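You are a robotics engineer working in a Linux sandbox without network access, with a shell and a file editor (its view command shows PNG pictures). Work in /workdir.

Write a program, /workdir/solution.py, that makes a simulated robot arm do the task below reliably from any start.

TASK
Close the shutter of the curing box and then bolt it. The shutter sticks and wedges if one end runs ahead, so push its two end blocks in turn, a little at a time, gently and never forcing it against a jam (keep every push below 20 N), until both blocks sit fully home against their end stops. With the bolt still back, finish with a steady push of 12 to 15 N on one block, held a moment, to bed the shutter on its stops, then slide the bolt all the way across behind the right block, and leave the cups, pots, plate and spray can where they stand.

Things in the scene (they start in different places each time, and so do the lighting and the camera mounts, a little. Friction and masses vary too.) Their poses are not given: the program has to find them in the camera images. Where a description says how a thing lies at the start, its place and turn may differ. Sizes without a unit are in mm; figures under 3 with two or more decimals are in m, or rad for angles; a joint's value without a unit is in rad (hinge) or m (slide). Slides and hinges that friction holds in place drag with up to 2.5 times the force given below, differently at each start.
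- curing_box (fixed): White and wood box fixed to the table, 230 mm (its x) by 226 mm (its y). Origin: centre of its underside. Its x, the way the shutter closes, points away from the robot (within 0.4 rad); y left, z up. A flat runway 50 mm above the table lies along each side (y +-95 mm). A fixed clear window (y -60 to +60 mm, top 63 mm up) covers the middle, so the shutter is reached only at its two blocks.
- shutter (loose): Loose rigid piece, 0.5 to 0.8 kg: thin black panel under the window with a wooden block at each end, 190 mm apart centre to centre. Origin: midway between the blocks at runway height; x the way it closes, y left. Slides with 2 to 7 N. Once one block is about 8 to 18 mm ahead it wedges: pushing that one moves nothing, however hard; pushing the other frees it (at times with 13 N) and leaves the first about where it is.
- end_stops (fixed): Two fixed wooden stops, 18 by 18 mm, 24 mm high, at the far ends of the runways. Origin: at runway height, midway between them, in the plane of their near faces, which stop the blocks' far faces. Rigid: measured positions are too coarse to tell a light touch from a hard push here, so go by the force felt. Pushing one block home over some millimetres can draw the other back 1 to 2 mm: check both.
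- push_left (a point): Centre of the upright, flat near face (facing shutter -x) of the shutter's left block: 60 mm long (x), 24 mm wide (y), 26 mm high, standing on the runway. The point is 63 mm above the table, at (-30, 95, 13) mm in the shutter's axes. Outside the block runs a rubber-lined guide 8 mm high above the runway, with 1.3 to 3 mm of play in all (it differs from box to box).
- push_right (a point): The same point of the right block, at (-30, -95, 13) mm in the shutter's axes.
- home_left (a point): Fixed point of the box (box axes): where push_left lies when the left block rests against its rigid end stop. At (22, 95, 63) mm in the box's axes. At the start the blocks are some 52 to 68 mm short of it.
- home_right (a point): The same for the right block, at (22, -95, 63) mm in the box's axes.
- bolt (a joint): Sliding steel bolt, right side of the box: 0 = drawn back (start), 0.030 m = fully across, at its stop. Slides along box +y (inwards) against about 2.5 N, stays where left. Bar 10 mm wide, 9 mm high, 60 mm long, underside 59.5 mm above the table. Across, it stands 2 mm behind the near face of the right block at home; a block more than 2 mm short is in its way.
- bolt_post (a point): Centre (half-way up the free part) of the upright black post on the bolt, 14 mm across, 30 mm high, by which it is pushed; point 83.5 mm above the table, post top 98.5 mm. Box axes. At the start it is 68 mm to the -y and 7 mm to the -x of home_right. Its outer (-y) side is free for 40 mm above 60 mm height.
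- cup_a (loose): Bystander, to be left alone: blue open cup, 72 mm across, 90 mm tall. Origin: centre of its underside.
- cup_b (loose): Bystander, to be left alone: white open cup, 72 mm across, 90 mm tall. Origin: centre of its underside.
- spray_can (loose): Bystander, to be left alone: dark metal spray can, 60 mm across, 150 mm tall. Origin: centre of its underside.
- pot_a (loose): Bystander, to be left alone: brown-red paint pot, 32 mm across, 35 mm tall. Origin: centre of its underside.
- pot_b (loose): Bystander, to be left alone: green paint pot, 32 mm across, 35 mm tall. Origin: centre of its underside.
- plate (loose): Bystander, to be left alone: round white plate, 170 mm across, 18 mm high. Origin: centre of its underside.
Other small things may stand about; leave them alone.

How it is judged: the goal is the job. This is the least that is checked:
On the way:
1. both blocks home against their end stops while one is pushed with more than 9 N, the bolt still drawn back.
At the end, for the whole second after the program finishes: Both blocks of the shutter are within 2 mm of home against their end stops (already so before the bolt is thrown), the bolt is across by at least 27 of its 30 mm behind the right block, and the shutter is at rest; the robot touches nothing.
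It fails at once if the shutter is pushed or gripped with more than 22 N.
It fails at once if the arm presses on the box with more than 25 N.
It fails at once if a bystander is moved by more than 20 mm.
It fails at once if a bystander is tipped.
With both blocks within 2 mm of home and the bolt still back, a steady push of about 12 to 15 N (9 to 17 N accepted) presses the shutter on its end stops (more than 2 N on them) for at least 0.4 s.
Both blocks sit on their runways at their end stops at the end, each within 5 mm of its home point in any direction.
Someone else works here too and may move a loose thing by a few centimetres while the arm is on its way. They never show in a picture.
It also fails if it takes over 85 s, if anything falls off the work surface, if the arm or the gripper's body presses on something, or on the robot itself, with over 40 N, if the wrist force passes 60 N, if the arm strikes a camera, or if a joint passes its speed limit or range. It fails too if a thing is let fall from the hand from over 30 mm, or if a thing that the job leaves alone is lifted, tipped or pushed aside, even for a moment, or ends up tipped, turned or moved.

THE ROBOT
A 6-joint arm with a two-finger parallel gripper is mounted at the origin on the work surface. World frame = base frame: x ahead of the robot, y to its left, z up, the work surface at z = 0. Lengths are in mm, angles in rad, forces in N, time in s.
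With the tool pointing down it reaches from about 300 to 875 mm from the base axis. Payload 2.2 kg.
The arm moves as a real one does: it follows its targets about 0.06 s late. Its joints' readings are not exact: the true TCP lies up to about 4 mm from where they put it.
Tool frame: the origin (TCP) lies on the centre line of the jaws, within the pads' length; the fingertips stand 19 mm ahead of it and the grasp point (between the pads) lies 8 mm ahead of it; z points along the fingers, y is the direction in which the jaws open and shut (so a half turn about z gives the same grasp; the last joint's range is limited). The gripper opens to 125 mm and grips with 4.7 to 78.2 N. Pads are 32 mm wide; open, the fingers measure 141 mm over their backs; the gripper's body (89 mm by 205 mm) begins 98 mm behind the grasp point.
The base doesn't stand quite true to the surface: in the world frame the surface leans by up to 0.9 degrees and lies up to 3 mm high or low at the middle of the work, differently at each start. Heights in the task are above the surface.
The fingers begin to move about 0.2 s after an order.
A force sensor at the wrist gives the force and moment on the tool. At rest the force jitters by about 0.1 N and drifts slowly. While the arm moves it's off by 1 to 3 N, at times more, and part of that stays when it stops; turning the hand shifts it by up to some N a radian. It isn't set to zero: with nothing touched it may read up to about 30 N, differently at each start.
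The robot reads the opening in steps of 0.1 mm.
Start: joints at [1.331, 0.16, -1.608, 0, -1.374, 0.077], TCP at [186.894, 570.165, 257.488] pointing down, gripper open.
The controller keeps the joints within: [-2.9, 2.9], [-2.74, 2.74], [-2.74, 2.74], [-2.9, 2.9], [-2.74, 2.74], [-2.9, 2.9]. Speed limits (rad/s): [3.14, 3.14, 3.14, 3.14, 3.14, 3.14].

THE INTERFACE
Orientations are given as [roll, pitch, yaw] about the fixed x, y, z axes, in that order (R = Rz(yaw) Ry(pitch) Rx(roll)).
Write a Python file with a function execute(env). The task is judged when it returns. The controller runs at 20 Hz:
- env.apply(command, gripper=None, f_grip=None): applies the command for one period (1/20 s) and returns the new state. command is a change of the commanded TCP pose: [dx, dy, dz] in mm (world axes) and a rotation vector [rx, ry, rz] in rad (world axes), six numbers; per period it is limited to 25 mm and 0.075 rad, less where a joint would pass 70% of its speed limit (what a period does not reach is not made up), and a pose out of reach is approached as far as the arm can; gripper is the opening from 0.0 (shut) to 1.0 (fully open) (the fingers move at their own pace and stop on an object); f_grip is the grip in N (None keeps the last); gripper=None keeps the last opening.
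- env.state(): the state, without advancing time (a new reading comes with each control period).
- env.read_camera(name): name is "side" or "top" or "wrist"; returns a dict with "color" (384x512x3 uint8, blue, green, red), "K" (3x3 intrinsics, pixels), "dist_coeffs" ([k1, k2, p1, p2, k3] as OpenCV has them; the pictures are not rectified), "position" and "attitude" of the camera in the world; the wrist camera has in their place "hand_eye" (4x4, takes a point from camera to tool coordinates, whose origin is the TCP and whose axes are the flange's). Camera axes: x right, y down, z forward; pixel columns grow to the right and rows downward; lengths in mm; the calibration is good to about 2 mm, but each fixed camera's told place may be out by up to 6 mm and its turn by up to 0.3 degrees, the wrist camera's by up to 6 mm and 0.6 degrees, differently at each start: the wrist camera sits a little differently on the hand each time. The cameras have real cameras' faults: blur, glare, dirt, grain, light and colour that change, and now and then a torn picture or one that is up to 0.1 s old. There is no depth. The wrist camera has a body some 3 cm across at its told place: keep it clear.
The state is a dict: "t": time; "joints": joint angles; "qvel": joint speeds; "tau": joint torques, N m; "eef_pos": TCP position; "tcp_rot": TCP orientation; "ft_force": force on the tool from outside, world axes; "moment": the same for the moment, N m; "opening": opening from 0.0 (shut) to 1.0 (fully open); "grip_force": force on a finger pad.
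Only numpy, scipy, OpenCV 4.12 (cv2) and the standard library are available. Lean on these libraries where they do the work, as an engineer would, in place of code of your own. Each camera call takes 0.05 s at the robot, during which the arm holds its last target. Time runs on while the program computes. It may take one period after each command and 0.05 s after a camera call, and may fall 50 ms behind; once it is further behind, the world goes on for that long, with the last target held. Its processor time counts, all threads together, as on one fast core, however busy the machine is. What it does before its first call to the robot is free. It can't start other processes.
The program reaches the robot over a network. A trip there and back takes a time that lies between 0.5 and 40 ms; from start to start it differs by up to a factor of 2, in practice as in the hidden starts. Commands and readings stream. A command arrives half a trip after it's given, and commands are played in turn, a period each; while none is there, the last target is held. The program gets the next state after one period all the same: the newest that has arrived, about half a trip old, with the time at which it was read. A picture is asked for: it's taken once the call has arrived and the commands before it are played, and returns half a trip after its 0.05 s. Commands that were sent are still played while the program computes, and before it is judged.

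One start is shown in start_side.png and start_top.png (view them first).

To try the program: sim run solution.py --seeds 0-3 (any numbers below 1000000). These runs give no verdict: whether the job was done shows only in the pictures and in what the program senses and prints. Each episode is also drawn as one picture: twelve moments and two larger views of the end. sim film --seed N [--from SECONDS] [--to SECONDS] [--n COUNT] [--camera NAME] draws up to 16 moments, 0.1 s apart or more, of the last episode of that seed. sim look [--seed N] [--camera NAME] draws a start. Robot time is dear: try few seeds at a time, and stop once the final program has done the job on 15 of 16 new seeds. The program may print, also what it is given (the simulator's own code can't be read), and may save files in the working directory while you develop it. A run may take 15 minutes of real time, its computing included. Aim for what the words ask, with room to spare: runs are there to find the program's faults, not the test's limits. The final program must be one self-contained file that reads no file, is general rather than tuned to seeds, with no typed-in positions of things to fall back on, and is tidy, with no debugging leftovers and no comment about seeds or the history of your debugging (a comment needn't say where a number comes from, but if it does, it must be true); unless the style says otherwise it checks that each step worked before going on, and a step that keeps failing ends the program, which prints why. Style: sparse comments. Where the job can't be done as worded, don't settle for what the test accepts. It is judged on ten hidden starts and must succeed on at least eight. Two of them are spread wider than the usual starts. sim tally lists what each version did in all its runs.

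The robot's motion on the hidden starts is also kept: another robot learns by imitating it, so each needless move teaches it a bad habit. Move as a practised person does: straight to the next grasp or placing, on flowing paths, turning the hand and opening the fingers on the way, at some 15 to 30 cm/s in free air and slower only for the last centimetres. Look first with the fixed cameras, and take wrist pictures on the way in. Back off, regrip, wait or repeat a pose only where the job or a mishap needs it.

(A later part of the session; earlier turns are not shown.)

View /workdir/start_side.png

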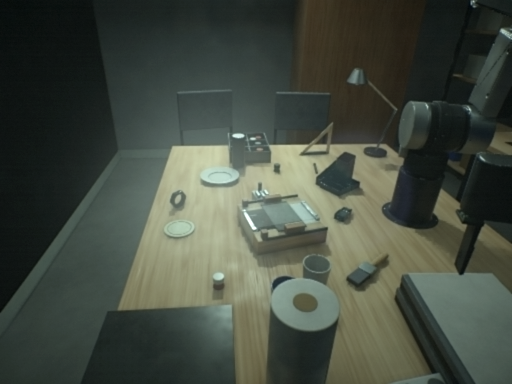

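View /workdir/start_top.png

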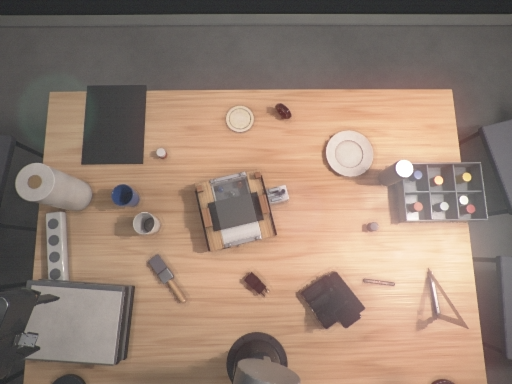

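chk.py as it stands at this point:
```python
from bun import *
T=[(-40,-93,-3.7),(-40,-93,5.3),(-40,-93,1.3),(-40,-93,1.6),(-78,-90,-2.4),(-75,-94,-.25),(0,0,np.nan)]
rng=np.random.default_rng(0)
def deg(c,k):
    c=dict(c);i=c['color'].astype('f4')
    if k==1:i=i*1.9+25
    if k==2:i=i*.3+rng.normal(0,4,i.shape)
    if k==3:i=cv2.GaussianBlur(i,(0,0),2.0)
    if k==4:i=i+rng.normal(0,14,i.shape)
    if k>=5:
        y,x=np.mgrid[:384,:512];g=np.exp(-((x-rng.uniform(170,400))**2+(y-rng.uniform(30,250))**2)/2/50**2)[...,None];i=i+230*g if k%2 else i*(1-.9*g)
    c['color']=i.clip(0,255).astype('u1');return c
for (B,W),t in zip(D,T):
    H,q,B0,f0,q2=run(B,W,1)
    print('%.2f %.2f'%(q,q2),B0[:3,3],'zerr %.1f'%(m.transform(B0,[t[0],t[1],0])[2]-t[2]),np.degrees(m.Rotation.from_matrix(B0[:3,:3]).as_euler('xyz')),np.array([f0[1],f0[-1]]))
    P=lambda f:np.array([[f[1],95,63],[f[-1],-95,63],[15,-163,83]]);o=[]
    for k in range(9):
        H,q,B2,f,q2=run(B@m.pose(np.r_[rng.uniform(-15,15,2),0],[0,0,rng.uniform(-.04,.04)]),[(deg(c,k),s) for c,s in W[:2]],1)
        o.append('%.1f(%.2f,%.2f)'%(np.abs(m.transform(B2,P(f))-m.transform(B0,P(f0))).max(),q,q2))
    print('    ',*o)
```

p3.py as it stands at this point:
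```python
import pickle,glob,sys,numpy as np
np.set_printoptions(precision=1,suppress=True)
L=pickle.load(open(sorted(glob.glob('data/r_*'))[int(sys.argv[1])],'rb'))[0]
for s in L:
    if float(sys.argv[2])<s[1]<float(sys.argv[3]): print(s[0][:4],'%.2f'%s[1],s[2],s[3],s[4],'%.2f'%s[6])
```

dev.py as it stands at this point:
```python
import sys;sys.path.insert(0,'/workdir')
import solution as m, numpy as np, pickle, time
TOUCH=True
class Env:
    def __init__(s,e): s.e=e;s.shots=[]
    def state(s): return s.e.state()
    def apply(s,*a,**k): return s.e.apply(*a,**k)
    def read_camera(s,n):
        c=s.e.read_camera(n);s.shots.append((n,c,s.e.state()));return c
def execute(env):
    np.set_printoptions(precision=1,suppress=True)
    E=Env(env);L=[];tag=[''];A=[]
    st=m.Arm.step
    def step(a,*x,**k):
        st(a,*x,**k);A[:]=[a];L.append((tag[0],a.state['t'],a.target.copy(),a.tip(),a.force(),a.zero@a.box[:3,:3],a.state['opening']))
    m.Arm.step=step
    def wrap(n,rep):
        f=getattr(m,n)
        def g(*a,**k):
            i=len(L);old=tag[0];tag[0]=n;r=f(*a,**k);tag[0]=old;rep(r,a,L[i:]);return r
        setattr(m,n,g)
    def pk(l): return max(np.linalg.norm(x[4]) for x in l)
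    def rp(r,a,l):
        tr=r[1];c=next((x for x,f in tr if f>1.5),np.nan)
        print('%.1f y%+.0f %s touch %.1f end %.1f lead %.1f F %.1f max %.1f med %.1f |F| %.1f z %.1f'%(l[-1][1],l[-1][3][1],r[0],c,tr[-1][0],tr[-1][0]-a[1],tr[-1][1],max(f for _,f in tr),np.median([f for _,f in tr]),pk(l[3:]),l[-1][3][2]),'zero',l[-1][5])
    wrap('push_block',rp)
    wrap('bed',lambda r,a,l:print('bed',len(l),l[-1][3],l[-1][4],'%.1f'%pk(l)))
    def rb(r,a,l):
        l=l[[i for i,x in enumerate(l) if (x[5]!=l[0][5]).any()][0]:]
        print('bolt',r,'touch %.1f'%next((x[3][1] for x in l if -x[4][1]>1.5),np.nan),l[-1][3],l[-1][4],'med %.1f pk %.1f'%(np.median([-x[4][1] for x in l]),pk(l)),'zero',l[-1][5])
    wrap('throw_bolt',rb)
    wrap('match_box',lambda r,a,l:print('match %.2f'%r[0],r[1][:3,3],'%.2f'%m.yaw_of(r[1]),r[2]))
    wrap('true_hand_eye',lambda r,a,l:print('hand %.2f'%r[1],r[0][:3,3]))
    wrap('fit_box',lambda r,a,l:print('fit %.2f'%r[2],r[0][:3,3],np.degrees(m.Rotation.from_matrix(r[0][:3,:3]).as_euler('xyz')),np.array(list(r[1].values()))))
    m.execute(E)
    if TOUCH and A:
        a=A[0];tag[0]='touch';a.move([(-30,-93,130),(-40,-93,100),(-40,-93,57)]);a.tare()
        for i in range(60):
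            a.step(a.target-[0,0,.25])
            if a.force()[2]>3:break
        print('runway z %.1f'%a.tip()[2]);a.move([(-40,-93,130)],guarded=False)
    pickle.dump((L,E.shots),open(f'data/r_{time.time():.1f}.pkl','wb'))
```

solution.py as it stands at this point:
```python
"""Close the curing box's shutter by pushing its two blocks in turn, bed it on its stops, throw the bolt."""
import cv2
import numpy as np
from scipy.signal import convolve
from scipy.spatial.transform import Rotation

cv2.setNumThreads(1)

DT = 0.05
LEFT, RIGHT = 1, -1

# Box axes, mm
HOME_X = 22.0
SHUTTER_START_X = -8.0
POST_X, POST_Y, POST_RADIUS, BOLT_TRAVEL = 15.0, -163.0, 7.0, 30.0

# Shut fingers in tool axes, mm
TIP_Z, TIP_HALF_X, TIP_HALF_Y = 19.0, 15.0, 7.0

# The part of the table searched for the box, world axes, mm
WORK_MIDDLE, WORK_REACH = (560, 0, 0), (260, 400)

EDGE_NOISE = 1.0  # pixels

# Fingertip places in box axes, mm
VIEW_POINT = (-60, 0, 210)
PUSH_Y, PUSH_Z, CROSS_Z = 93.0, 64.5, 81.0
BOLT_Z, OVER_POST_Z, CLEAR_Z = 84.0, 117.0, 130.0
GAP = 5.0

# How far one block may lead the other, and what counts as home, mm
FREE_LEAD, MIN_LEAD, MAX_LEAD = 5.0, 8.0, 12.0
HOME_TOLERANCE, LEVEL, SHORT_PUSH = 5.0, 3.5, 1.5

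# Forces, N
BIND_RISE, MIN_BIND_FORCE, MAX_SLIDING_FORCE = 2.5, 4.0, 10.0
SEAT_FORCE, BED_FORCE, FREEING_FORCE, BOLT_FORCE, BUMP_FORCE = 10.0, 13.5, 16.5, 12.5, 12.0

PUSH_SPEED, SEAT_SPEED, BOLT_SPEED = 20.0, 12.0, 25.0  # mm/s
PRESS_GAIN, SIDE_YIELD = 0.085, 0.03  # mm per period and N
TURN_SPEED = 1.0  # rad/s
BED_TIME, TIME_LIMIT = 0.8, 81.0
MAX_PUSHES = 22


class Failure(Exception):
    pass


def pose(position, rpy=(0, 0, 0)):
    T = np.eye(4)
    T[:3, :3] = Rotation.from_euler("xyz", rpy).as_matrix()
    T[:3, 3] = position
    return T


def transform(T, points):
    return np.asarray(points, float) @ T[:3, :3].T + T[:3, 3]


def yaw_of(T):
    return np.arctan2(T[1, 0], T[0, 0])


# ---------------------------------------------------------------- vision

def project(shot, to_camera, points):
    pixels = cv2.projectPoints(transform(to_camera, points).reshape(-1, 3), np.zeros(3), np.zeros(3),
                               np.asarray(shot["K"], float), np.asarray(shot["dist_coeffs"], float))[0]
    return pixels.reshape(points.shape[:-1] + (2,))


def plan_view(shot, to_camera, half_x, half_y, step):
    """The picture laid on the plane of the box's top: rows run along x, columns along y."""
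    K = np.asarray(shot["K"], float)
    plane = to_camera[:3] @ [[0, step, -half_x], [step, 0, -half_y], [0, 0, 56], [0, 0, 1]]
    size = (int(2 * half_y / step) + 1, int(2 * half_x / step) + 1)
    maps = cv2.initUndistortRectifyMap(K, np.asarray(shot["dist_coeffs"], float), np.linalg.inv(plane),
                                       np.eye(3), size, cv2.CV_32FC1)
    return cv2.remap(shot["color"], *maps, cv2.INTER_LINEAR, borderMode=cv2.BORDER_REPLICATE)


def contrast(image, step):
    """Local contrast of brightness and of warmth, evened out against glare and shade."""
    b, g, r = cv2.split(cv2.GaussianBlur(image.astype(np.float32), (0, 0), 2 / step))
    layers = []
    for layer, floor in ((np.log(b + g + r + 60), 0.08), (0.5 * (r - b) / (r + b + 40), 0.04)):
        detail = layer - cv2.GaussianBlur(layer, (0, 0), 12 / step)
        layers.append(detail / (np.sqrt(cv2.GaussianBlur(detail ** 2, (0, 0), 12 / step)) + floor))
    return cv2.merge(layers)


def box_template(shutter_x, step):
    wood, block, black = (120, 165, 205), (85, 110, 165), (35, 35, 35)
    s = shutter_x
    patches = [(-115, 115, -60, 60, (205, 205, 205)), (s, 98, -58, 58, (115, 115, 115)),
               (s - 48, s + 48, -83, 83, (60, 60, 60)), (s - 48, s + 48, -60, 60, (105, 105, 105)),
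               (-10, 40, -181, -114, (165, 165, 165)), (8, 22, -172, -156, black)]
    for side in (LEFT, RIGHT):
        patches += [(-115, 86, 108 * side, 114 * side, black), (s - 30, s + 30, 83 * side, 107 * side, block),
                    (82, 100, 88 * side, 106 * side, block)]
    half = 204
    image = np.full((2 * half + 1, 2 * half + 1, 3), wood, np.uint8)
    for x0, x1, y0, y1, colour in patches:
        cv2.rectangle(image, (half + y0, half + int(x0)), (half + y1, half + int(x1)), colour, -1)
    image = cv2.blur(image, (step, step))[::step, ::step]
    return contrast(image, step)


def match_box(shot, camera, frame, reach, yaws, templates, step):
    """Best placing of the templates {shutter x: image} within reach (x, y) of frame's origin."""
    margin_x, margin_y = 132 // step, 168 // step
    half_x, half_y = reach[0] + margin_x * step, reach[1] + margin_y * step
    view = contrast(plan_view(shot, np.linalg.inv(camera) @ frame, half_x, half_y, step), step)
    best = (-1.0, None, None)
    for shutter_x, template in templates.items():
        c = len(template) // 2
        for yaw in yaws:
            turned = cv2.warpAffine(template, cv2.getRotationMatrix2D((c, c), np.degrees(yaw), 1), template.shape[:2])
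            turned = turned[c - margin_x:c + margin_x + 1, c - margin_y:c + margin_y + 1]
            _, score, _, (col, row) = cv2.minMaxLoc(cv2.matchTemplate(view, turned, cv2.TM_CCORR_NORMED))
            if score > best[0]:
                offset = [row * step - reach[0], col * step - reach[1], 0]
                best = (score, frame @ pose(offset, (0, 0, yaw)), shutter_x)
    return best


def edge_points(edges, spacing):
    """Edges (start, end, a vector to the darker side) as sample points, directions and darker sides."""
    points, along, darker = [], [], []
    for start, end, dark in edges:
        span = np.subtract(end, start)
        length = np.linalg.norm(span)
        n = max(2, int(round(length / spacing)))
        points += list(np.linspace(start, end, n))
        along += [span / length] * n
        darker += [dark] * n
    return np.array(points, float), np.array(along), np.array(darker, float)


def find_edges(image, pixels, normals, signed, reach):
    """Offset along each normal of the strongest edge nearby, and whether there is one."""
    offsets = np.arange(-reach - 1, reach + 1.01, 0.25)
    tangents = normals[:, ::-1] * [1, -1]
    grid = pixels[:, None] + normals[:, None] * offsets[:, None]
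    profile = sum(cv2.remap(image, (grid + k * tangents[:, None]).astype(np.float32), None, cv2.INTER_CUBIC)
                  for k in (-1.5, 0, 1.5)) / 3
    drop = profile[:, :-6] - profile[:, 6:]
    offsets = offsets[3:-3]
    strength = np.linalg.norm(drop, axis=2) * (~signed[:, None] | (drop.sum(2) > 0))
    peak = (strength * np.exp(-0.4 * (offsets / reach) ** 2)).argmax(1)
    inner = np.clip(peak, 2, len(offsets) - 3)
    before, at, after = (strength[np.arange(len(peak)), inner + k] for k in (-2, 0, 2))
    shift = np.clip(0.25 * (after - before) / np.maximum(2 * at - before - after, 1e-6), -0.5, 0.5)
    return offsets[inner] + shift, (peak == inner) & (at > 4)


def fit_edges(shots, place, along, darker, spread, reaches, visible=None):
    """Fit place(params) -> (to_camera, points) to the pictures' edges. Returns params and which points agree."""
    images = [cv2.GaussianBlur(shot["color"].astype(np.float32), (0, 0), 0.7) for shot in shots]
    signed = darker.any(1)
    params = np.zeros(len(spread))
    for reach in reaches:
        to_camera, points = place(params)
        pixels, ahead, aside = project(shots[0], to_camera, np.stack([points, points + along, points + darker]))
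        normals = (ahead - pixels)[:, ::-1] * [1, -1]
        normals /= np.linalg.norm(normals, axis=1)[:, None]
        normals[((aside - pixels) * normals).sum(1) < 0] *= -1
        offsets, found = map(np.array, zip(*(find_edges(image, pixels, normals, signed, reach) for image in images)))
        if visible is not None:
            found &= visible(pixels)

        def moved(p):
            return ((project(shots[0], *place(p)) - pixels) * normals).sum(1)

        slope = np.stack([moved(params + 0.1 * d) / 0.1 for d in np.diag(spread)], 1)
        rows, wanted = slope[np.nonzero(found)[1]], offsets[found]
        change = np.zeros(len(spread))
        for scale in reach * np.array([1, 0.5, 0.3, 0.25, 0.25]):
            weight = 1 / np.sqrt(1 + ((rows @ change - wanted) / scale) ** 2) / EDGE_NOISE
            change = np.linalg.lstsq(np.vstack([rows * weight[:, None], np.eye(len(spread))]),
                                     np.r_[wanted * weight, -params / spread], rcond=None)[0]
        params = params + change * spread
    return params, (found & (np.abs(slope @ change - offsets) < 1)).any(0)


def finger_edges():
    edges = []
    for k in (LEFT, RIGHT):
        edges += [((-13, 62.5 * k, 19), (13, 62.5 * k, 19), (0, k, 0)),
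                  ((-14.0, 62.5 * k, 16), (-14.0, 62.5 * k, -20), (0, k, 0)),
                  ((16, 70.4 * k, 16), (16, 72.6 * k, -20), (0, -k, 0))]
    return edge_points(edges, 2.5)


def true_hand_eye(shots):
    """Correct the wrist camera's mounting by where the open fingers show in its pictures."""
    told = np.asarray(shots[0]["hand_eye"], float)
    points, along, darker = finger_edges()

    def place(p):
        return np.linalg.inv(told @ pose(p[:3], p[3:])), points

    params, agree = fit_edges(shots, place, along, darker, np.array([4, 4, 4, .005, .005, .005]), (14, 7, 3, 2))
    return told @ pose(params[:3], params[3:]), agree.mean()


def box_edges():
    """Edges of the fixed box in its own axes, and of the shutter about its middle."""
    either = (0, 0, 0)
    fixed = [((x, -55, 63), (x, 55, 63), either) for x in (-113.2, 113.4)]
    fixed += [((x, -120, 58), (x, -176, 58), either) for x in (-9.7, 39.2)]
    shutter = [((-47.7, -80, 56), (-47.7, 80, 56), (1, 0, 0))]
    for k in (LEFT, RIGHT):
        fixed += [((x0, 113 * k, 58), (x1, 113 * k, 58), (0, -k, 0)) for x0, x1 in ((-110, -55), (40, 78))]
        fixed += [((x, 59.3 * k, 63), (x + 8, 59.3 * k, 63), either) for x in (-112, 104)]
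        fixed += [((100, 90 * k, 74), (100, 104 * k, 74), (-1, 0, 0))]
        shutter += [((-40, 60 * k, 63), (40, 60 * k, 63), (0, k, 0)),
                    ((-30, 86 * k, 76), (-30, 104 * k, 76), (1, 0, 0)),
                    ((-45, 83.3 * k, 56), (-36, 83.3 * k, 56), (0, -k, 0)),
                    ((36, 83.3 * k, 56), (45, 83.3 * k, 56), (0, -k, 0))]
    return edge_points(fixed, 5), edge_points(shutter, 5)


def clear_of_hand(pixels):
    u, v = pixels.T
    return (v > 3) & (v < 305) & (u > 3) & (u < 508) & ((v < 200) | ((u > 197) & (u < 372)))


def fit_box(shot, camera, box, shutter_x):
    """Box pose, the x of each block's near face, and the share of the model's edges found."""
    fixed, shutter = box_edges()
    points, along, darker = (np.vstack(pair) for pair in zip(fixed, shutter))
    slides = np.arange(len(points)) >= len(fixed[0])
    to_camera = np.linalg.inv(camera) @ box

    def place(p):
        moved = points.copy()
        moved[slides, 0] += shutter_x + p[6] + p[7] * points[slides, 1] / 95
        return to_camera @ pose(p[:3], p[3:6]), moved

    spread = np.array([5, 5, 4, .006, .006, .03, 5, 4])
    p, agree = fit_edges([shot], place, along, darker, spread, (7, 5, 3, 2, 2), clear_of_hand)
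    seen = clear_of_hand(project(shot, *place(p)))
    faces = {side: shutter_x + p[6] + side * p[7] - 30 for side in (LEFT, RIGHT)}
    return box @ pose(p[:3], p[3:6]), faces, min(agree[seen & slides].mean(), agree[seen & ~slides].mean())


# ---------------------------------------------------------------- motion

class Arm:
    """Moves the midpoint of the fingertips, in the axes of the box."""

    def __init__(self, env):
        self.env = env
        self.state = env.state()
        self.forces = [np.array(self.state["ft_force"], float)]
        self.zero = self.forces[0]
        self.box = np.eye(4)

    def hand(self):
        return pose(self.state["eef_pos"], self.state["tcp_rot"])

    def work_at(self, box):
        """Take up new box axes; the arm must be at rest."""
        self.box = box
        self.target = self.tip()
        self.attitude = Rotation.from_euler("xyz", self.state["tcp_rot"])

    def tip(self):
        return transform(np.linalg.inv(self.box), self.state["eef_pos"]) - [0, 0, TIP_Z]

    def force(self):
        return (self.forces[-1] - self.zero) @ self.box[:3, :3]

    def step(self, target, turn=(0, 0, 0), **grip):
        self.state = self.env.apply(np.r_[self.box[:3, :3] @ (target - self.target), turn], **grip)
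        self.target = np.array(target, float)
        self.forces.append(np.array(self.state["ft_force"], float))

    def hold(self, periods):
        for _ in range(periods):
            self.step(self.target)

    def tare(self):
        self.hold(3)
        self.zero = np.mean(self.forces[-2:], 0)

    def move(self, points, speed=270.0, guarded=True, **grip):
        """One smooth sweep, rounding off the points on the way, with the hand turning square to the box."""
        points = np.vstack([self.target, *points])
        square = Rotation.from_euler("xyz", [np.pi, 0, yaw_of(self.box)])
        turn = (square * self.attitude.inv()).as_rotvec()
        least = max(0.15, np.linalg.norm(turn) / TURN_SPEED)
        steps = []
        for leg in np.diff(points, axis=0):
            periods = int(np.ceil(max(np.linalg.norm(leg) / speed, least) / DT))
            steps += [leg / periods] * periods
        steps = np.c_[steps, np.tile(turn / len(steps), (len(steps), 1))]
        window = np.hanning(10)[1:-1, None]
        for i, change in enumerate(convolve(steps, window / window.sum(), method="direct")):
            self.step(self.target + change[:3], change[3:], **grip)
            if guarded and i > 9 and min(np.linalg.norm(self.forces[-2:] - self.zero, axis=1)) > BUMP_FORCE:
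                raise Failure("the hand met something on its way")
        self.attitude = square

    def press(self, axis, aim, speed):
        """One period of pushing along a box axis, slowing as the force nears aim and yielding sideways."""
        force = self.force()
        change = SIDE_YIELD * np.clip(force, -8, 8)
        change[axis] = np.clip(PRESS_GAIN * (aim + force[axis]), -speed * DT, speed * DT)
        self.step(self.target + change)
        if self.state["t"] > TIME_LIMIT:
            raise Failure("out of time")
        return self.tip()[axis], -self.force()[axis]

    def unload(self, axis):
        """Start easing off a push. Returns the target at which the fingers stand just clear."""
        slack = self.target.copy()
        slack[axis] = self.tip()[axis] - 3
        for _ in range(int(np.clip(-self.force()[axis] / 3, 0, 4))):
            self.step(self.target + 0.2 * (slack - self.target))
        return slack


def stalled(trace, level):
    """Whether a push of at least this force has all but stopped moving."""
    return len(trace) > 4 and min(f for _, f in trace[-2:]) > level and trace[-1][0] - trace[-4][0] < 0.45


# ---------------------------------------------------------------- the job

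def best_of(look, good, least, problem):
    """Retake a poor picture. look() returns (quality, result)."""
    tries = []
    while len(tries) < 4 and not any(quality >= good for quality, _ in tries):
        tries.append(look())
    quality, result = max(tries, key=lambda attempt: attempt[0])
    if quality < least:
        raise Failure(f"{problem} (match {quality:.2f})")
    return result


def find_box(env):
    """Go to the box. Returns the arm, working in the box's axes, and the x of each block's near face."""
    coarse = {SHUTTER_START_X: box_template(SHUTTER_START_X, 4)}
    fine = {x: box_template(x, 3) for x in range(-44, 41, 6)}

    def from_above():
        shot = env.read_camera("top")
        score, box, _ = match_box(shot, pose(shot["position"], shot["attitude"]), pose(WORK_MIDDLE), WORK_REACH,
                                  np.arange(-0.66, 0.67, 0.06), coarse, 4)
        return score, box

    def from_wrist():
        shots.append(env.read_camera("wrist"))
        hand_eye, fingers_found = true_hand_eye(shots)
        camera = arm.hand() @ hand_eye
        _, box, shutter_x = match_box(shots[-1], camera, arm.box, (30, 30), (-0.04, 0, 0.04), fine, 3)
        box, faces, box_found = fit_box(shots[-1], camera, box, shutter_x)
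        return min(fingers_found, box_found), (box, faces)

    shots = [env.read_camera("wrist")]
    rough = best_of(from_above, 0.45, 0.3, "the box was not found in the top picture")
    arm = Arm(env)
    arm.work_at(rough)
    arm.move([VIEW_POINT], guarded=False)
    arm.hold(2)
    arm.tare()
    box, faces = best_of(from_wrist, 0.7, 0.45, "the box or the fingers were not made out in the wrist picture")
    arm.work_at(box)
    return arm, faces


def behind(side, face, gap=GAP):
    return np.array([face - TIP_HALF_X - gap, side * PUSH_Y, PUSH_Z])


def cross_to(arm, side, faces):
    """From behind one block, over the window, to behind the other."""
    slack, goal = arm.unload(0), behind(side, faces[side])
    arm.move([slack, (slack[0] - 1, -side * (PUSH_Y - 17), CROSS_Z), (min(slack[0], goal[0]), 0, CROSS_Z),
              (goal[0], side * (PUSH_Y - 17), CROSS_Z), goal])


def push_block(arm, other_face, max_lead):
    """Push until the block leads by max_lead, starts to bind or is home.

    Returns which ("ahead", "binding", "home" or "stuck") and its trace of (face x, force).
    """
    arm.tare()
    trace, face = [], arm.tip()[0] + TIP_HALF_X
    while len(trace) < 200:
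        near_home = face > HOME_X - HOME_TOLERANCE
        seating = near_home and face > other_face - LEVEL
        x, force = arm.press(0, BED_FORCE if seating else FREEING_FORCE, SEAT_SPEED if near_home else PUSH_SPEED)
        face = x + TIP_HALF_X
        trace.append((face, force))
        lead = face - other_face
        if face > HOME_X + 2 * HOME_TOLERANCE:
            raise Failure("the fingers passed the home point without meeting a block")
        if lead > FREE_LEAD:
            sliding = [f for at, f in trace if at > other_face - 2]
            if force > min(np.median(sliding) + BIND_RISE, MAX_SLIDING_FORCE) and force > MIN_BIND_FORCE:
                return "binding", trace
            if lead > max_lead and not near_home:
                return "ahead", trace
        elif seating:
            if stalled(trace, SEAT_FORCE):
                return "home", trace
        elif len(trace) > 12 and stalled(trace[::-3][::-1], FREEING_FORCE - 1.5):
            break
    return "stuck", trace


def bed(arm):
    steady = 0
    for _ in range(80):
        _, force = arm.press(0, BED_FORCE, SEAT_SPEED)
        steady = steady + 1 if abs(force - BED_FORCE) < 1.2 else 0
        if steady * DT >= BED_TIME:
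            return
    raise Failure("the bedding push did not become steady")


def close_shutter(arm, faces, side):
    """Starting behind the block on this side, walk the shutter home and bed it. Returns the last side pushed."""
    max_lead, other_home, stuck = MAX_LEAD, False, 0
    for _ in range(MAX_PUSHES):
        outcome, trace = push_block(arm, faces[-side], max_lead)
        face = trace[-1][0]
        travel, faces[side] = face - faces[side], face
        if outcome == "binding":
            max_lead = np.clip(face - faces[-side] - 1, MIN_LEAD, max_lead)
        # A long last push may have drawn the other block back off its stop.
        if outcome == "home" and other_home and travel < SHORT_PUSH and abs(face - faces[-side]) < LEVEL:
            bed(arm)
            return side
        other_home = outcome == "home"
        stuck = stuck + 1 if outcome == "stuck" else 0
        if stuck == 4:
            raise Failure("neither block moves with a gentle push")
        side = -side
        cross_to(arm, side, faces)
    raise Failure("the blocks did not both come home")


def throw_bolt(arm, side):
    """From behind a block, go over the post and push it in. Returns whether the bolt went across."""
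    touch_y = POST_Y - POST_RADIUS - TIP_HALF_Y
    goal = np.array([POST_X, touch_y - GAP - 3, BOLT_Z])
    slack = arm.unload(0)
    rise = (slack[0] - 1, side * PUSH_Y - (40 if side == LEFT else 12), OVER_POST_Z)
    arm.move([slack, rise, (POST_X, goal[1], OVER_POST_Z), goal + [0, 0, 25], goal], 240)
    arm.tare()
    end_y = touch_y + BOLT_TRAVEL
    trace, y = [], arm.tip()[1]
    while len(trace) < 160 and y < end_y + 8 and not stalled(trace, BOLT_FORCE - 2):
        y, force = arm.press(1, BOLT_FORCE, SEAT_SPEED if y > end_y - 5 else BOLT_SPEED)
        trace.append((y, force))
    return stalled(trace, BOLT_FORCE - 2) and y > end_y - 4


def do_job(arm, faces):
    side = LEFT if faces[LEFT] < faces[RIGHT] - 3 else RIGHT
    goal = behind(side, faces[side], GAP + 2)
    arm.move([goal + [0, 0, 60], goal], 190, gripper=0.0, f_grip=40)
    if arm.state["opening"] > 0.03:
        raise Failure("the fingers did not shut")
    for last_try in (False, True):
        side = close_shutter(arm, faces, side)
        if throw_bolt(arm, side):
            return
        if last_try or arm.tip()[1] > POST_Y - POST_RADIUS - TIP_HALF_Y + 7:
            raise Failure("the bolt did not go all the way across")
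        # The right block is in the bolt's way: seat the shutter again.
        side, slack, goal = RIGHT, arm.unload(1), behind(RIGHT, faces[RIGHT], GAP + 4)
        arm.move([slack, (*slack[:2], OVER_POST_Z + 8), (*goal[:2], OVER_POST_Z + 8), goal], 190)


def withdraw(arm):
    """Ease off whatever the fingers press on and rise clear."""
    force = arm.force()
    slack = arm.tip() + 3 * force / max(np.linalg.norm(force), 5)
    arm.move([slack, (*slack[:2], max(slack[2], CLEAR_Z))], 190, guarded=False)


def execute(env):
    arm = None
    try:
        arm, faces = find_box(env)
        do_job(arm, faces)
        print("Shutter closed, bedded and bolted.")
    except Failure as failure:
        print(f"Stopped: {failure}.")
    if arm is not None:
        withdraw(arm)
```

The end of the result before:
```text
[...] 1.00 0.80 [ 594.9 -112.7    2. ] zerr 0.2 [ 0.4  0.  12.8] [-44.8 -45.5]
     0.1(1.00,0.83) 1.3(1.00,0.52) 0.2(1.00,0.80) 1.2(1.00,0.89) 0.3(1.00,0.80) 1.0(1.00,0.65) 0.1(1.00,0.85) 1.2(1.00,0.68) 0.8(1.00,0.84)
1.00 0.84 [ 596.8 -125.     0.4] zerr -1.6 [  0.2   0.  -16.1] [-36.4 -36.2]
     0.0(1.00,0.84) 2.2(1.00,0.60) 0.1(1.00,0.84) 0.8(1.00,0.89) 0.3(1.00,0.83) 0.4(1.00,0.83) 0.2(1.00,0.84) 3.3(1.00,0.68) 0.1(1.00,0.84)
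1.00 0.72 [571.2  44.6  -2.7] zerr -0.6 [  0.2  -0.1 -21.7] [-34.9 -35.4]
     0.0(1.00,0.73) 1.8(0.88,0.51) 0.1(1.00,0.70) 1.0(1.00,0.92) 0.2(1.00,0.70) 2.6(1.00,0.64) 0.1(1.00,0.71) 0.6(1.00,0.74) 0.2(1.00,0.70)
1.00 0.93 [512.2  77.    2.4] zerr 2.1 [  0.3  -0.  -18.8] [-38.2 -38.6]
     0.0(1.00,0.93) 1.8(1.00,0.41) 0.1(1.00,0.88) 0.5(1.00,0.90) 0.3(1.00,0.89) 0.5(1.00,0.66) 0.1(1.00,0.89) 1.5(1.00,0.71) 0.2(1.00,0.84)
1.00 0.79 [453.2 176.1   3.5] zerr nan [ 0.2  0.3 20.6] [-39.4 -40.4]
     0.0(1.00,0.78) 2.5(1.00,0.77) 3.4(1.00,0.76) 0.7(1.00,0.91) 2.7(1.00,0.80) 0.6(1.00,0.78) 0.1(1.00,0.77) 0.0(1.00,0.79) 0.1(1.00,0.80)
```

```bash
cd /workdir; python3 - <<'E'
s=open('solution.py').read()
def rep(a,b):
    global s
    assert s.count(a)==1,a
    s=s.replace(a,b)
rep("return params, (found & (np.abs(slope @ change - offsets) < 1)).any(0)","return params, (found & (np.abs(slope @ change - offsets) < 1.2))[-1]")
rep('''"""Fit place(params) -> (to_camera, points) to the pictures' edges. Returns params and which points agree."""''','''"""Fit place(params) -> (to_camera, points) to the pictures' edges, with a prior of the given spread.

    Returns the params and which points agree with the last picture.
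    """''')
rep("len(tries) < 4","len(tries) < 3");rep("0.7, 0.45, ","0.7, 0.35, ")
rep("= 5.0, 8.0, 12.0","= 5.0, 7.0, 12.0");rep("19.0, 15.0, 7.0","19.0, 14.5, 7.0")
rep('and its trace of (face x, force).','and the x of its near face.')
for w in('binding','ahead','home','stuck'): rep(f'return "{w}", trace',f'return "{w}", face')
rep('''        outcome, trace = push_block(arm, faces[-side], max_lead)
        face = trace[-1][0]
''','''        outcome, face = push_block(arm, faces[-side], max_lead)
''')
rep('''def stalled(trace, level):
    """Whether a push of at least this force has all but stopped moving."""
    return len(trace) > 4 and min(f for _, f in trace[-2:]) > level and trace[-1][0] - trace[-4][0] < 0.45
''','''def stalled(trace, level, periods=3):
    """Whether a push, traced as (place, force), is above this force and has all but stopped moving."""
    return (len(trace) > periods and min(force for _, force in trace[-periods:]) > level
            and trace[-1][0] - trace[-1 - periods][0] < 0.45)
''')
rep("elif len(trace) > 12 and stalled(trace[::-3][::-1], FREEING_FORCE - 1.5):","elif stalled(trace, FREEING_FORCE - 1.5, 10):")
a=s.index("def throw_bolt");b=s.index("def withdraw")
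s=s[:a]+'''def slide_bolt(arm):
    """Push the post until it stops. Returns how far the bolt has gone."""
    arm.tare()
    trace, travel = [], 0.0
    while not stalled(trace, BOLT_FORCE - 2):
        y, force = arm.press(1, BOLT_FORCE, SEAT_SPEED if travel > BOLT_TRAVEL - 5 else BOLT_SPEED)
        travel = y - POST_TOUCH_Y
        trace.append((travel, force))
        if travel > BOLT_TRAVEL + 8 or len(trace) > 160:
            raise Failure("the bolt's stop was not felt")
    return travel


def throw_bolt(arm, side):
    """From behind a block, go over the post and push it in. Returns False if the right block is in the way."""
    goal = np.array([POST_X, POST_TOUCH_Y - GAP - 3, BOLT_Z])
    slack = arm.unload(0)
    rise = (slack[0] - 1, side * PUSH_Y - (40 if side == LEFT else 12), OVER_POST_Z)
    arm.move([slack, rise, (POST_X, goal[1], OVER_POST_Z), goal + [0, 0, 25], goal], 240)
    travel = slide_bolt(arm)
    if travel < BLOCKED_TRAVEL:
        return False
    if travel < BOLT_TRAVEL - BOLT_TOLERANCE:
        # The fingertips may have caught on the bolt's guides: push higher up.
        arm.move([arm.unload(1) + [0, -2, 7]])
        travel = slide_bolt(arm)
    if travel < BOLT_TRAVEL - BOLT_TOLERANCE:
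        raise Failure(f"the bolt stopped after {travel:.0f} mm")
    return True


def do_job(arm, faces):
    side = LEFT if faces[LEFT] < faces[RIGHT] - 3 else RIGHT
    goal = behind(side, faces[side], GAP + 2)
    arm.move([goal + [0, 0, 45], goal], 190, gripper=0.0, f_grip=40)
    if arm.state["opening"] > 0.03:
        raise Failure("the fingers did not shut")
    if throw_bolt(arm, close_shutter(arm, faces, side)):
        return
    slack, goal = arm.unload(1), behind(RIGHT, faces[RIGHT], GAP + 4)
    arm.move([slack, (*slack[:2], CLEAR_Z), (*goal[:2], CLEAR_Z), goal], 190)
    if not throw_bolt(arm, close_shutter(arm, faces, RIGHT)):
        raise Failure("the right block stays in the bolt's way")


'''+s[b:]
rep("GAP = 5.0\n","POST_TOUCH_Y = POST_Y - POST_RADIUS - TIP_HALF_Y\nGAP = 5.0\n")
rep("\n# Forces, N","BLOCKED_TRAVEL, BOLT_TOLERANCE = 7.0, 4.0\n\n# Forces, N")
rep("and what counts as home, mm","and what counts as home or across, mm")
open('solution.py','w').write(s)
d=open('dev.py').read()
d=d.replace("TOUCH=True","TOUCH=False").replace("tr=r[1];","tr=[(x[3][0]+m.TIP_HALF_X,-x[4][0]) for x in l[3:]];")
open('dev.py','w').write(d)
E
python3 chk.py | grep zerr; sim run dev.py --seeds 11; sim run dev.py --seeds 5-7
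```

```text
0.97 0.88 [484.9 -32.7  -4.1] zerr -0.7 [ 0.2 -0.   3.7] [-43.6 -39.1]
1.00 0.89 [503.8 -37.5   3.9] zerr -1.5 [  0.1   0.1 -19.2] [-37.5 -38.4]
1.00 0.87 [ 594.9 -112.7    2. ] zerr 0.2 [ 0.4  0.  12.8] [-44.8 -45.5]
1.00 0.88 [ 596.8 -125.     0.4] zerr -1.6 [  0.2   0.  -16.1] [-36.4 -36.2]
1.00 0.75 [571.2  44.6  -2.7] zerr -0.6 [  0.2  -0.1 -21.7] [-34.9 -35.4]
1.00 0.93 [512.2  77.    2.4] zerr 2.1 [  0.3  -0.  -18.8] [-38.2 -38.6]
0.71 0.86 [453.2 176.1   3.5] zerr nan [ 0.2  0.3 20.6] [-39.4 -40.4]
seed 11: ran (32.85 s, 0.17 s of it while the program computed)
  peaks (forces smoothed over 0.04 s; joint_speed as a share of its limit): {'wrist_N': 12.75, 'joint_speed': 0.18}
  printed:
    match 0.66 [568.  48.   0.] -0.36 -8.0
    hand 1.00 [  78.6  -22.1 -185.8]
    match 0.58 [569.8  44.1   0. ] -0.40 -2
    fit 0.76 [570.8  44.4  -3. ] [  0.1  -0.  -21.7] [-34.9 -35.4]
    5.9 y-93 binding touch -34.0 end -23.4 lead 11.5 F 5.7 max 5.7 med 1.8 |F| 6.9 z 64.5 zero [-9.   2.  -5.5]
    9.0 y+94 ahead touch -35.6 end -12.2 lead 11.2 F 1.5 max 5.0 med 1.2 |F| 6.0 z 64.7 zero [-9.1  1.7 -5.5]
    12.0 y-93 ahead touch -21.2 end -0.7 lead 11.5 F 2.0 max 2.5 med 1.3 |F| 3.2 z 64.4 zero [-8.7  2.3 -5.9]
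    15.0 y+94 ahead touch -8.7 end 10.3 lead 11.0 F 1.0 max 2.2 med 1.3 |F| 3.1 z 64.4 zero [-9.1  1.7 -5.4]
    18.1 y-93 binding touch 3.4 end 20.8 lead 10.4 F 4.6 max 4.6 med 0.8 |F| 5.1 z 64.2 zero [-9.3  2.  -5.5]
    21.0 y+94 home touch 13.8 end 21.3 lead 0.5 F 11.0 max 11.0 med 1.5 |F| 12.3 z 64.6 zero [-8.9  1.7 -5.3]
    23.6 y-92 home touch 21.2 end 21.4 lead 0.1 F 10.6 max 10.6 med 3.4 |F| 12.2 z 64.3 zero [-9.   1.9 -5.8]
    bed 28 [  7.  -91.7  64.5] [-12.9   1.1   0.9] 13.0
    bolt True touch -175.1 [  15.6 -144.8   84.3] [  0.7 -12.    0.3] med 6.6 pk 12.0 zero [-8.7  2.1 -5.2]
    Shutter closed, bedded and bolted.
seed 11 drawn, picture: /workdir/pics/film_10_11.png
1 run
seed 5: ran (38.25 s)
  peaks (forces smoothed over 0.04 s; joint_speed as a share of its limit): {'wrist_N': 13.07, 'joint_speed': 0.17}
  printed:
    match 0.67 [532. 180.   0.] -0.18 -8.0
    hand 1.00 [  69.9  -21.5 -186.3]
    match 0.61 [531.5 177.    0. ] -0.18 -8
    fit 0.90 [531.2 177.4   1.3] [  0.3  -0.  -10.3] [-39.3 -38.7]
    5.0 y-93 binding touch -35.1 end -31.7 lead 7.6 F 4.5 max 4.5 med 1.0 |F| 5.2 z 64.2 zero [  5.1 -11.1  -1.8]
    7.6 y+94 ahead touch -40.5 end -24.5 lead 7.2 F 1.6 max 3.2 med 1.5 |F| 3.9 z 64.5 zero [  5.2 -11.2  -2.1]
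    10.2 y-93 ahead touch -29.7 end -16.9 lead 7.6 F 1.2 max 2.8 med 1.0 |F| 3.4 z 64.1 zero [  5.  -10.7  -1.9]
    12.8 y+94 ahead touch -14.7 end -9.8 lead 7.1 F 1.2 max 1.5 med 0.8 |F| 1.8 z 64.4 zero [  4.9 -11.2  -2. ]
    15.4 y-93 ahead touch -13.3 end -2.4 lead 7.3 F 1.3 max 1.8 med 1.1 |F| 2.1 z 64.2 zero [  5.2 -11.1  -2.1]
    18.0 y+94 ahead touch -6.9 end 5.0 lead 7.4 F 1.1 max 2.1 med 1.2 |F| 2.3 z 64.2 zero [  5.2 -11.2  -1.7]
    20.7 y-93 ahead touch 1.1 end 13.1 lead 8.1 F 1.6 max 2.8 med 1.0 |F| 3.2 z 64.2 zero [  5.3 -11.3  -2.3]
    23.4 y+94 binding touch 7.9 end 20.0 lead 6.9 F 5.8 max 5.8 med 1.4 |F| 6.4 z 64.3 zero [  5.2 -11.   -1.9]
    26.4 y-93 home touch 21.4 end 21.7 lead 1.6 F 10.8 max 10.8 med 1.3 |F| 11.8 z 64.3 zero [  5.1 -11.3  -2. ]
    28.9 y+94 home touch 20.3 end 20.5 lead -1.2 F 10.5 max 10.5 med 4.1 |F| 12.1 z 64.8 zero [  4.8 -11.3  -1.5]
    bed 30 [ 6.1 94.4 65. ] [-13.1   1.    0.9] 13.2
    bolt True touch -176.3 [  15.4 -146.2   84.5] [  0.9 -11.2   0.4] med 5.3 pk 11.3 zero [  5.4 -11.3  -2.1]
    Shutter closed, bedded and bolted.
seed 6: ran (36.63 s, 0.12 s of it while the program computed)
  peaks (forces smoothed over 0.04 s; joint_speed as a share of its limit): {'wrist_N': 12.87, 'joint_speed': 0.21}
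  printed:
    match 0.66 [476.  56.   0.] -0.12 -8.0
    hand 1.00 [  74.4  -22.2 -179.6]
    match 0.63 [473.   56.4   0. ] -0.08 -14
    fit 0.90 [476.2  56.9   6. ] [ 0.3  0.1 -5.9] [-44.8 -45. ]
    5.5 y-93 binding touch -45.4 end -35.4 lead 9.4 F 4.8 max 4.8 med 1.4 |F| 5.8 z 64.1 zero [-6.1 11.9  1.7]
    8.3 y+94 ahead touch -45.4 end -26.8 lead 8.6 F 1.3 max 3.6 med 1.0 |F| 5.5 z 64.5 zero [-6.4 12.4  1.7]
    11.1 y-93 ahead touch -33.3 end -17.4 lead 9.4 F 2.0 max 2.5 med 1.1 |F| 3.1 z 64.1 zero [-6.  12.1  1.8]
    13.8 y+94 ahead touch -23.2 end -8.7 lead 8.7 F 1.4 max 2.3 med 1.4 |F| 2.8 z 64.2 zero [-6.  12.   1.8]
    16.6 y-93 ahead touch -13.9 end 0.3 lead 9.1 F 1.2 max 1.8 med 1.0 |F| 2.2 z 64.1 zero [-6.1 12.1  1.8]
    19.3 y+94 ahead touch -2.8 end 9.4 lead 9.0 F 1.6 max 2.3 med 1.4 |F| 2.9 z 64.4 zero [-5.9 12.2  1.7]
    22.4 y-93 binding touch 4.6 end 21.5 lead 12.1 F 4.3 max 4.3 med 1.2 |F| 5.0 z 64.1 zero [-6.1 12.1  1.8]
    25.4 y+94 home touch 12.4 end 22.1 lead 0.7 F 10.6 max 10.6 med 1.3 |F| 12.2 z 64.5 zero [-6.2 12.3  1.5]
    28.2 y-93 home touch 22.1 end 22.4 lead 0.3 F 10.5 max 10.5 med 3.1 |F| 11.7 z 64.4 zero [-6.1 12.5  1.6]
    bed 33 [  8.1 -92.5  64.6] [-13.4   0.1   0.6] 13.4
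    bolt True touch -176.4 [  15.9 -146.3   84. ] [  1.  -11.4  -0.9] med 4.4 pk 11.5 zero [-6.  12.   1.6]
    Shutter closed, bedded and bolted.
seed 7: ran (34.88 s, 0.13 s of it while the program computed)
  peaks (forces smoothed over 0.04 s; joint_speed as a share of its limit): {'wrist_N': 13.06, 'joint_speed': 0.17}
  printed:
    match 0.59 [548. 180.   0.] -0.18 -8.0
    hand 0.95 [  74.1  -18.9 -182.5]
    match 0.62 [544.5 177.6   0. ] -0.22 -14
    fit 0.82 [545.2 177.6   2.5] [  0.3   0.1 -12.6] [-45.8 -46.2]
    5.3 y-93 ahead touch -42.2 end -33.8 lead 12.1 F 1.5 max 2.3 med 0.6 |F| 2.8 z 63.9 zero [ 4.8 -8.8  1.3]
    8.4 y+94 ahead touch -50.1 end -21.3 lead 12.5 F 1.8 max 2.6 med 1.6 |F| 3.6 z 64.1 zero [ 4.9 -8.8  1.3]
    11.6 y-94 ahead touch -30.6 end -9.2 lead 12.1 F 2.0 max 3.8 med 1.5 |F| 5.0 z 63.9 zero [ 5.  -8.5  1.3]
    14.7 y+94 ahead touch -17.2 end 3.2 lead 12.4 F 1.9 max 2.4 med 1.5 |F| 3.2 z 63.9 zero [ 4.7 -8.7  1.4]
    17.8 y-94 ahead touch -5.8 end 15.3 lead 12.2 F 1.8 max 3.1 med 1.4 |F| 3.6 z 63.9 zero [ 4.9 -8.5  1.3]
    20.7 y+94 binding touch 7.2 end 21.3 lead 6.0 F 5.2 max 5.2 med 2.0 |F| 6.1 z 64.0 zero [ 5.1 -8.8  1.5]
    23.5 y-93 home touch 18.4 end 21.2 lead -0.1 F 10.9 max 10.9 med 2.0 |F| 11.9 z 63.9 zero [ 4.9 -8.7  1.2]
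    26.1 y+94 home touch 21.0 end 21.6 lead 0.4 F 10.5 max 10.5 med 3.6 |F| 11.9 z 64.5 zero [ 4.8 -8.6  1.4]
    bed 28 [ 7.2 94.1 64.7] [-13.2   1.2   1. ] 13.3
    bolt True touch -176.1 [  15.3 -145.9   84. ] [  1.5 -11.5   1.1] med 3.5 pk 11.7 zero [ 5.1 -8.8  1.3]
    Shutter closed, bedded and bolted.
seed 5 drawn, picture: /workdir/pics/film_13_5.png
seed 6 drawn, picture: /workdir/pics/film_13_6.png
seed 7 drawn, picture: /workdir/pics/film_13_7.png
3 run
```

```bash
cd /workdir; python3 p3.py -1 5.2 7.7; cat > tr.py <<'E'
import pickle,glob,sys,numpy as np
for f in sorted(glob.glob('data/r_*'))[-int(sys.argv[1]):]:
    L=pickle.load(open(f,'rb'))[0];out=[];z=[]
    for i in range(1,len(L)):
        if L[i][0]=='push_block' and L[i-1][0]!='push_block': out.append(max(np.linalg.norm(x[4]) for x in L[i-9:i+2]))
    print('arrival |F|',np.round(out,1),'min z over window %.1f'%min(x[3][2] for x in L[70:] if abs(x[3][1])<70),'max |F| %.1f'%max(np.linalg.norm(x[4]) for x in L[70:]))
E
python3 tr.py 4
```

View /workdir/pics/film_13_7.png

```text
push 5.25 [-52.5 -93.   64.5] [-54.  -92.5  64.2] [-1.9 -1.1 -0.4] 0.00
push 5.30 [-51.5 -93.   64.5] [-53.  -92.7  64.2] [-1.7 -1.2 -0.3] 0.00
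push 5.35 [-50.5 -93.1  64.5] [-51.9 -92.7  64.2] [-1.4 -1.  -0.6] 0.00
push 5.40 [-49.5 -93.1  64.5] [-50.8 -92.8  64.2] [-1.4 -1.2 -0.5] 0.00
push 5.45 [-48.5 -93.1  64.4] [-50.4 -92.9  64.1] [-3.7 -0.5  1.9] 0.00
push 5.50 [-47.5 -93.2  64.5] [-49.9 -93.   64.1] [-4.8 -0.4  3.2] 0.00
 5.55 [-48.6 -93.2  64.5] [-49.5 -93.   64.1] [-7.1 -0.4  5.6] 0.00
 5.60 [-48.6 -93.2  64.5] [-49.2 -93.   64.1] [-7.4 -0.3  5.8] 0.00
 5.65 [-48.8 -93.2  64.5] [-49.2 -93.   64.2] [-6.5 -1.1  2.5] 0.00
 5.70 [-49.2 -93.2  64.5] [-49.2 -93.   64.2] [-6.7 -0.5  2.1] 0.00
 5.75 [-49.9 -93.   64.6] [-49.2 -93.   64.2] [-6.  -1.   0.7] 0.00
 5.80 [-50.8 -92.3  65.3] [-49.3 -93.   64.2] [-4.8 -1.  -0.7] 0.00
 5.85 [-51.7 -90.7  66.9] [-49.4 -93.   64.4] [-2.9 -1.2 -3.1] 0.00
 5.90 [-52.6 -87.7  69.5] [-49.5 -92.5  65.2] [-1.8 -1.8 -2.9] 0.00
 5.95 [-53.4 -82.8  72.8] [-49.7 -90.4  67.4] [-0.9 -0.8 -1.4] 0.00
 6.00 [-54.3 -75.7  76. ] [-49.8 -86.6  70.7] [ 0.3 -0.7 -0.7] 0.00
 6.05 [-55.4 -66.7  78.6] [-50.9 -80.9  74.2] [ 0.2 -1.4  1. ] 0.00
 6.10 [-56.7 -56.   80.2] [-52.7 -73.1  77. ] [-1.8 -1.5  0.6] 0.00
 6.15 [-58.3 -44.2  80.9] [-53.6 -63.4  79.6] [-0.7 -1.   0.1] 0.00
 6.20 [-59.9 -31.7  81. ] [-54.4 -52.   81.3] [-1.1  0.2  1.3] 0.00
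 6.25 [-61.5 -19.   81. ] [-56.  -39.6  81.9] [-0.3  0.2  1.8] 0.00
 6.30 [-62.7  -6.3  81. ] [-58.  -26.8  81.9] [-0.6 -0.1 -0.2] 0.00
 6.35 [-63.6   6.3  81. ] [-59.7 -13.9  82. ] [-1.1  1.1  0.3] 0.00
 6.40 [-64.1  19.   81. ] [-61.1  -1.1  82.1] [-1.1  1.   0.1] 0.00
 6.45 [-64.3  31.7  81. ] [-62.3  11.6  82.1] [-1.  -0.1 -0.7] 0.00
 6.50 [-64.3  44.2  80.9] [-63.   24.2  82. ] [-0.8  0.6 -0.6] 0.00
 6.55 [-64.3  56.   80.2] [-63.3  36.9  82. ] [-0.7 -0.8  0.2] 0.00
 6.60 [-64.3  66.7  78.6] [-63.2  49.4  81.7] [-0.3 -1.  -0.7] 0.00
 6.65 [-64.3  75.7  76. ] [-62.8  61.2  81. ] [-1.3  0.6 -0.5] 0.00
 6.70 [-64.3  82.7  72.8] [-62.5  71.8  79.4] [-0.4  2.2 -0.5] 0.00
 6.75 [-64.3  87.6  69.5] [-62.5  80.4  76.5] [ 0.2  2.8 -0.2] 0.00
 6.80 [-64.3  90.6  66.9] [-62.8  86.7  72.9] [0.4 2.1 0.9] 0.00
 6.85 [-64.3  92.2  65.3] [-63.5  90.4  69.1] [-0.1  1.9 -0.2] 0.00
 6.90 [-64.3  92.9  64.6] [-64.3  92.1  65.9] [-0.5  0.4 -0.9] 0.00
 6.95 [-64.3  93.   64.5] [-64.8  92.7  64.1] [-0.6  0.8 -0.8] 0.00
push 7.00 [-64.3  93.   64.5] [-64.6  92.8  63.8] [-0.6  0.3 -0.7] 0.00
push 7.05 [-64.3  93.   64.5] [-64.1  93.   64.1] [-0.4  0.3  0. ] 0.00
push 7.10 [-64.3  93.   64.5] [-63.8  93.4  64.3] [-0.4  0.7  0. ] 0.00
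push 7.15 [-63.3  93.   64.5] [-63.7  93.3  64.3] [ 0.3 -0.5 -0.1] 0.00
push 7.20 [-62.3  93.   64.5] [-63.7  93.4  64.4] [-0.5 -0.4 -0.7] 0.00
push 7.25 [-61.3  93.   64.5] [-62.6  93.7  64.8] [-0.2 -0.2 -0.7] 0.00
push 7.30 [-60.3  93.   64.5] [-61.1  93.8  65.1] [ 0.3 -0.2  0.7] 0.00
push 7.35 [-59.3  93.   64.5] [-60.   93.9  65.1] [0.1 0.2 0.8] 0.00
push 7.40 [-58.3  93.   64.5] [-59.9  93.8  64.9] [-3.6  0.8  4. ] 0.00
push 7.45 [-57.3  93.   64.6] [-58.9  93.9  64.7] [-3.3  1.   1.9] 0.00
push 7.50 [-56.3  93.   64.7] [-57.1  93.7  64.7] [-0.5 -0.  -0.3] 0.00
push 7.55 [-55.3  93.   64.7] [-56.4  93.7  64.6] [-1.5  0.1  0.4] 0.00
push 7.60 [-54.3  93.   64.7] [-55.2  93.7  64.6] [-0.8  0.3 -0.1] 0.00
push 7.65 [-53.3  93.   64.7] [-54.2  93.6  64.6] [-0.8  0.6  0.1] 0.00
arrival |F| [2.2 2.5 2.1 2.3 2.7 2.4 2.5] min z over window 79.2 max |F| 13.0
arrival |F| [2.2 2.  1.9 2.2 2.3 3.  2.2 2.6] min z over window 79.8 max |F| 13.3
arrival |F| [2.3 2.6 2.1 2.  1.6 2.5 1.9 3.2 2.3 2.2] min z over window 79.9 max |F| 13.2
arrival |F| [1.8 2.8 2.1 1.9 2.5 1.9 1.9 2.2 2.7] min z over window 79.1 max |F| 13.4
```

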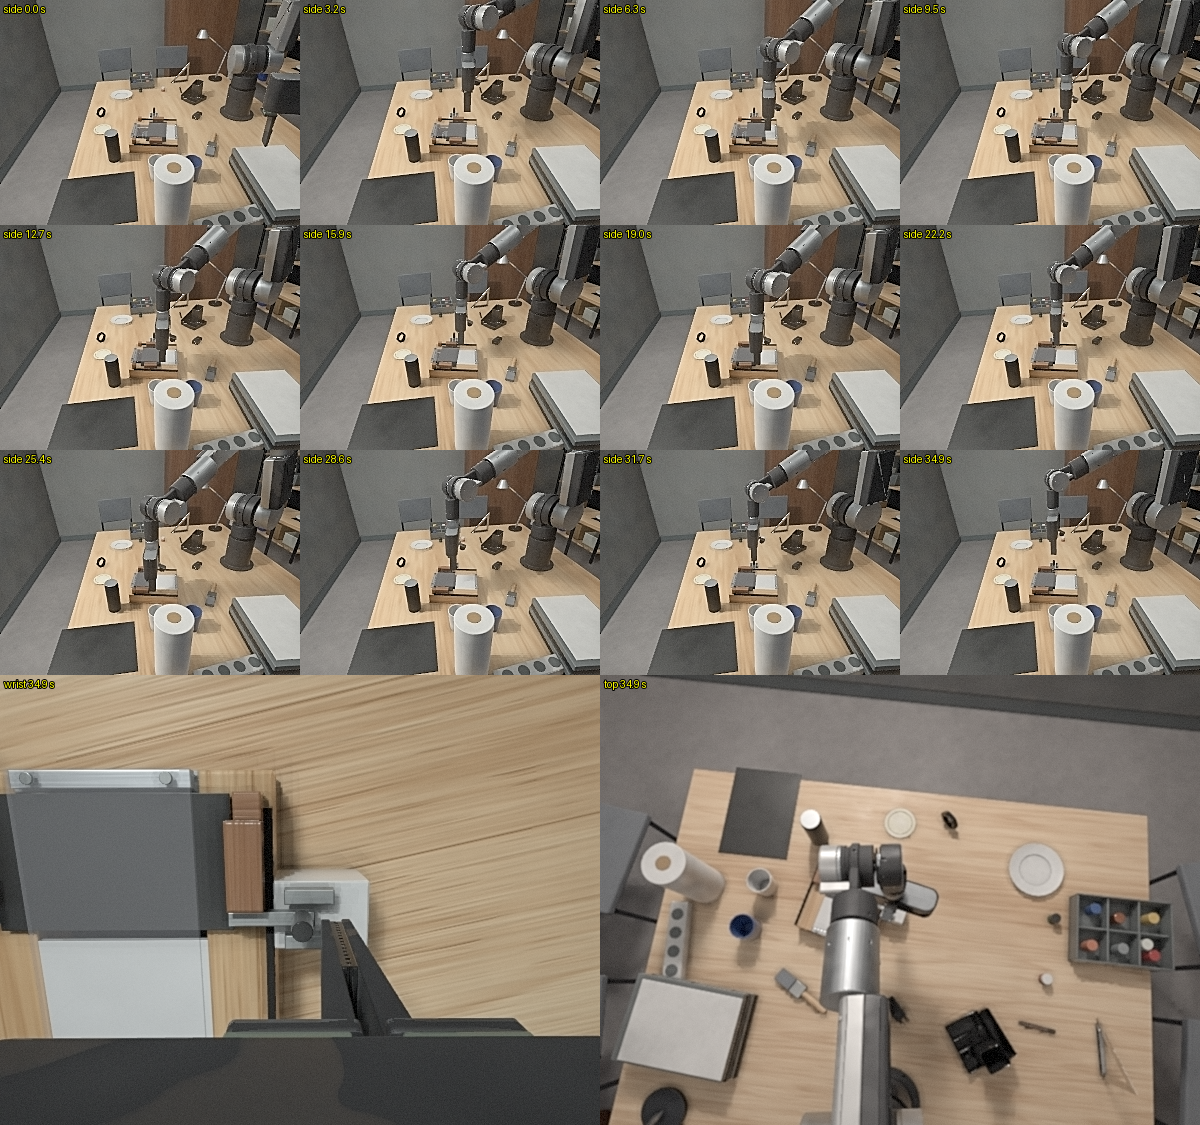

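```bash
cd /workdir; python3 p3.py -3 6.2 7.5
```

```text
 6.25 [-65.3  31.7  81. ] [-64.7  11.9  81.3] [-1.3  1.3  0.5] 0.00
 6.30 [-65.3  44.2  80.9] [-65.2  24.7  81.2] [-1.7 -0.8  0.4] 0.00
 6.35 [-65.3  56.   80.2] [-65.4  37.4  81.1] [-0.1 -0.2  0.6] 0.00
 6.40 [-65.3  66.7  78.6] [-65.3  49.9  80.9] [ 0.7  0.4 -0.3] 0.00
 6.45 [-65.3  75.7  76. ] [-65.   61.8  80.1] [0.3 1.6 0.5] 0.00
 6.50 [-65.3  82.7  72.8] [-65.1  72.2  78.4] [-0.2  1.6  1.1] 0.00
 6.55 [-65.3  87.6  69.5] [-65.6  80.4  75.5] [-0.5  1.6  0.3] 0.00
 6.60 [-65.3  90.6  66.9] [-65.8  86.6  71.7] [0.4 1.2 0.2] 0.00
 6.65 [-65.3  92.2  65.3] [-66.2  90.2  67.8] [0.5 1.7 0.1] 0.00
 6.70 [-65.3  92.9  64.6] [-66.6  91.8  64.7] [-0.5  0.5 -1.2] 0.00
 6.75 [-65.3  93.   64.5] [-66.8  92.2  63. ] [-0.7 -0.2 -1.3] 0.00
push 6.80 [-65.3  93.   64.5] [-66.5  92.3  62.8] [-0.3 -0.4 -0.8] 0.00
push 6.85 [-65.3  93.   64.5] [-66.   92.8  63.4] [ 0.2 -0.5  0. ] 0.00
push 6.90 [-65.3  93.   64.5] [-65.7  93.3  63.7] [-0.1  0.5 -0.1] 0.00
push 6.95 [-64.3  93.   64.5] [-65.7  93.2  63.7] [-0.5 -0.1 -0.2] 0.00
push 7.00 [-63.3  93.   64.5] [-65.6  93.3  63.8] [-0.7 -0.3 -0.6] 0.00
push 7.05 [-62.3  93.   64.5] [-64.6  93.7  64.4] [-1.5  0.3  0.2] 0.00
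push 7.10 [-61.3  93.   64.5] [-62.8  94.2  65. ] [-0.1  0.6  0.3] 0.00
push 7.15 [-60.3  93.   64.5] [-61.4  94.3  65.1] [-0.4 -0.3  0.3] 0.00
push 7.20 [-59.3  93.   64.5] [-60.4  94.2  64.8] [-0.3  0.1 -0.1] 0.00
push 7.25 [-58.3  93.   64.5] [-59.3  94.   64.5] [-0.3 -0.1 -0.1] 0.00
push 7.30 [-57.3  93.   64.5] [-58.3  94.   64.3] [0.1 0.3 0. ] 0.00
push 7.35 [-56.3  93.   64.5] [-57.3  93.8  64.2] [ 0.   0.6 -0.3] 0.00
push 7.40 [-55.3  93.   64.5] [-56.4  93.6  64.1] [-0.2  0.2 -0.5] 0.00
push 7.45 [-54.3  93.1  64.5] [-56.   93.6  64.1] [-2.6  0.5  1.4] 0.00
```

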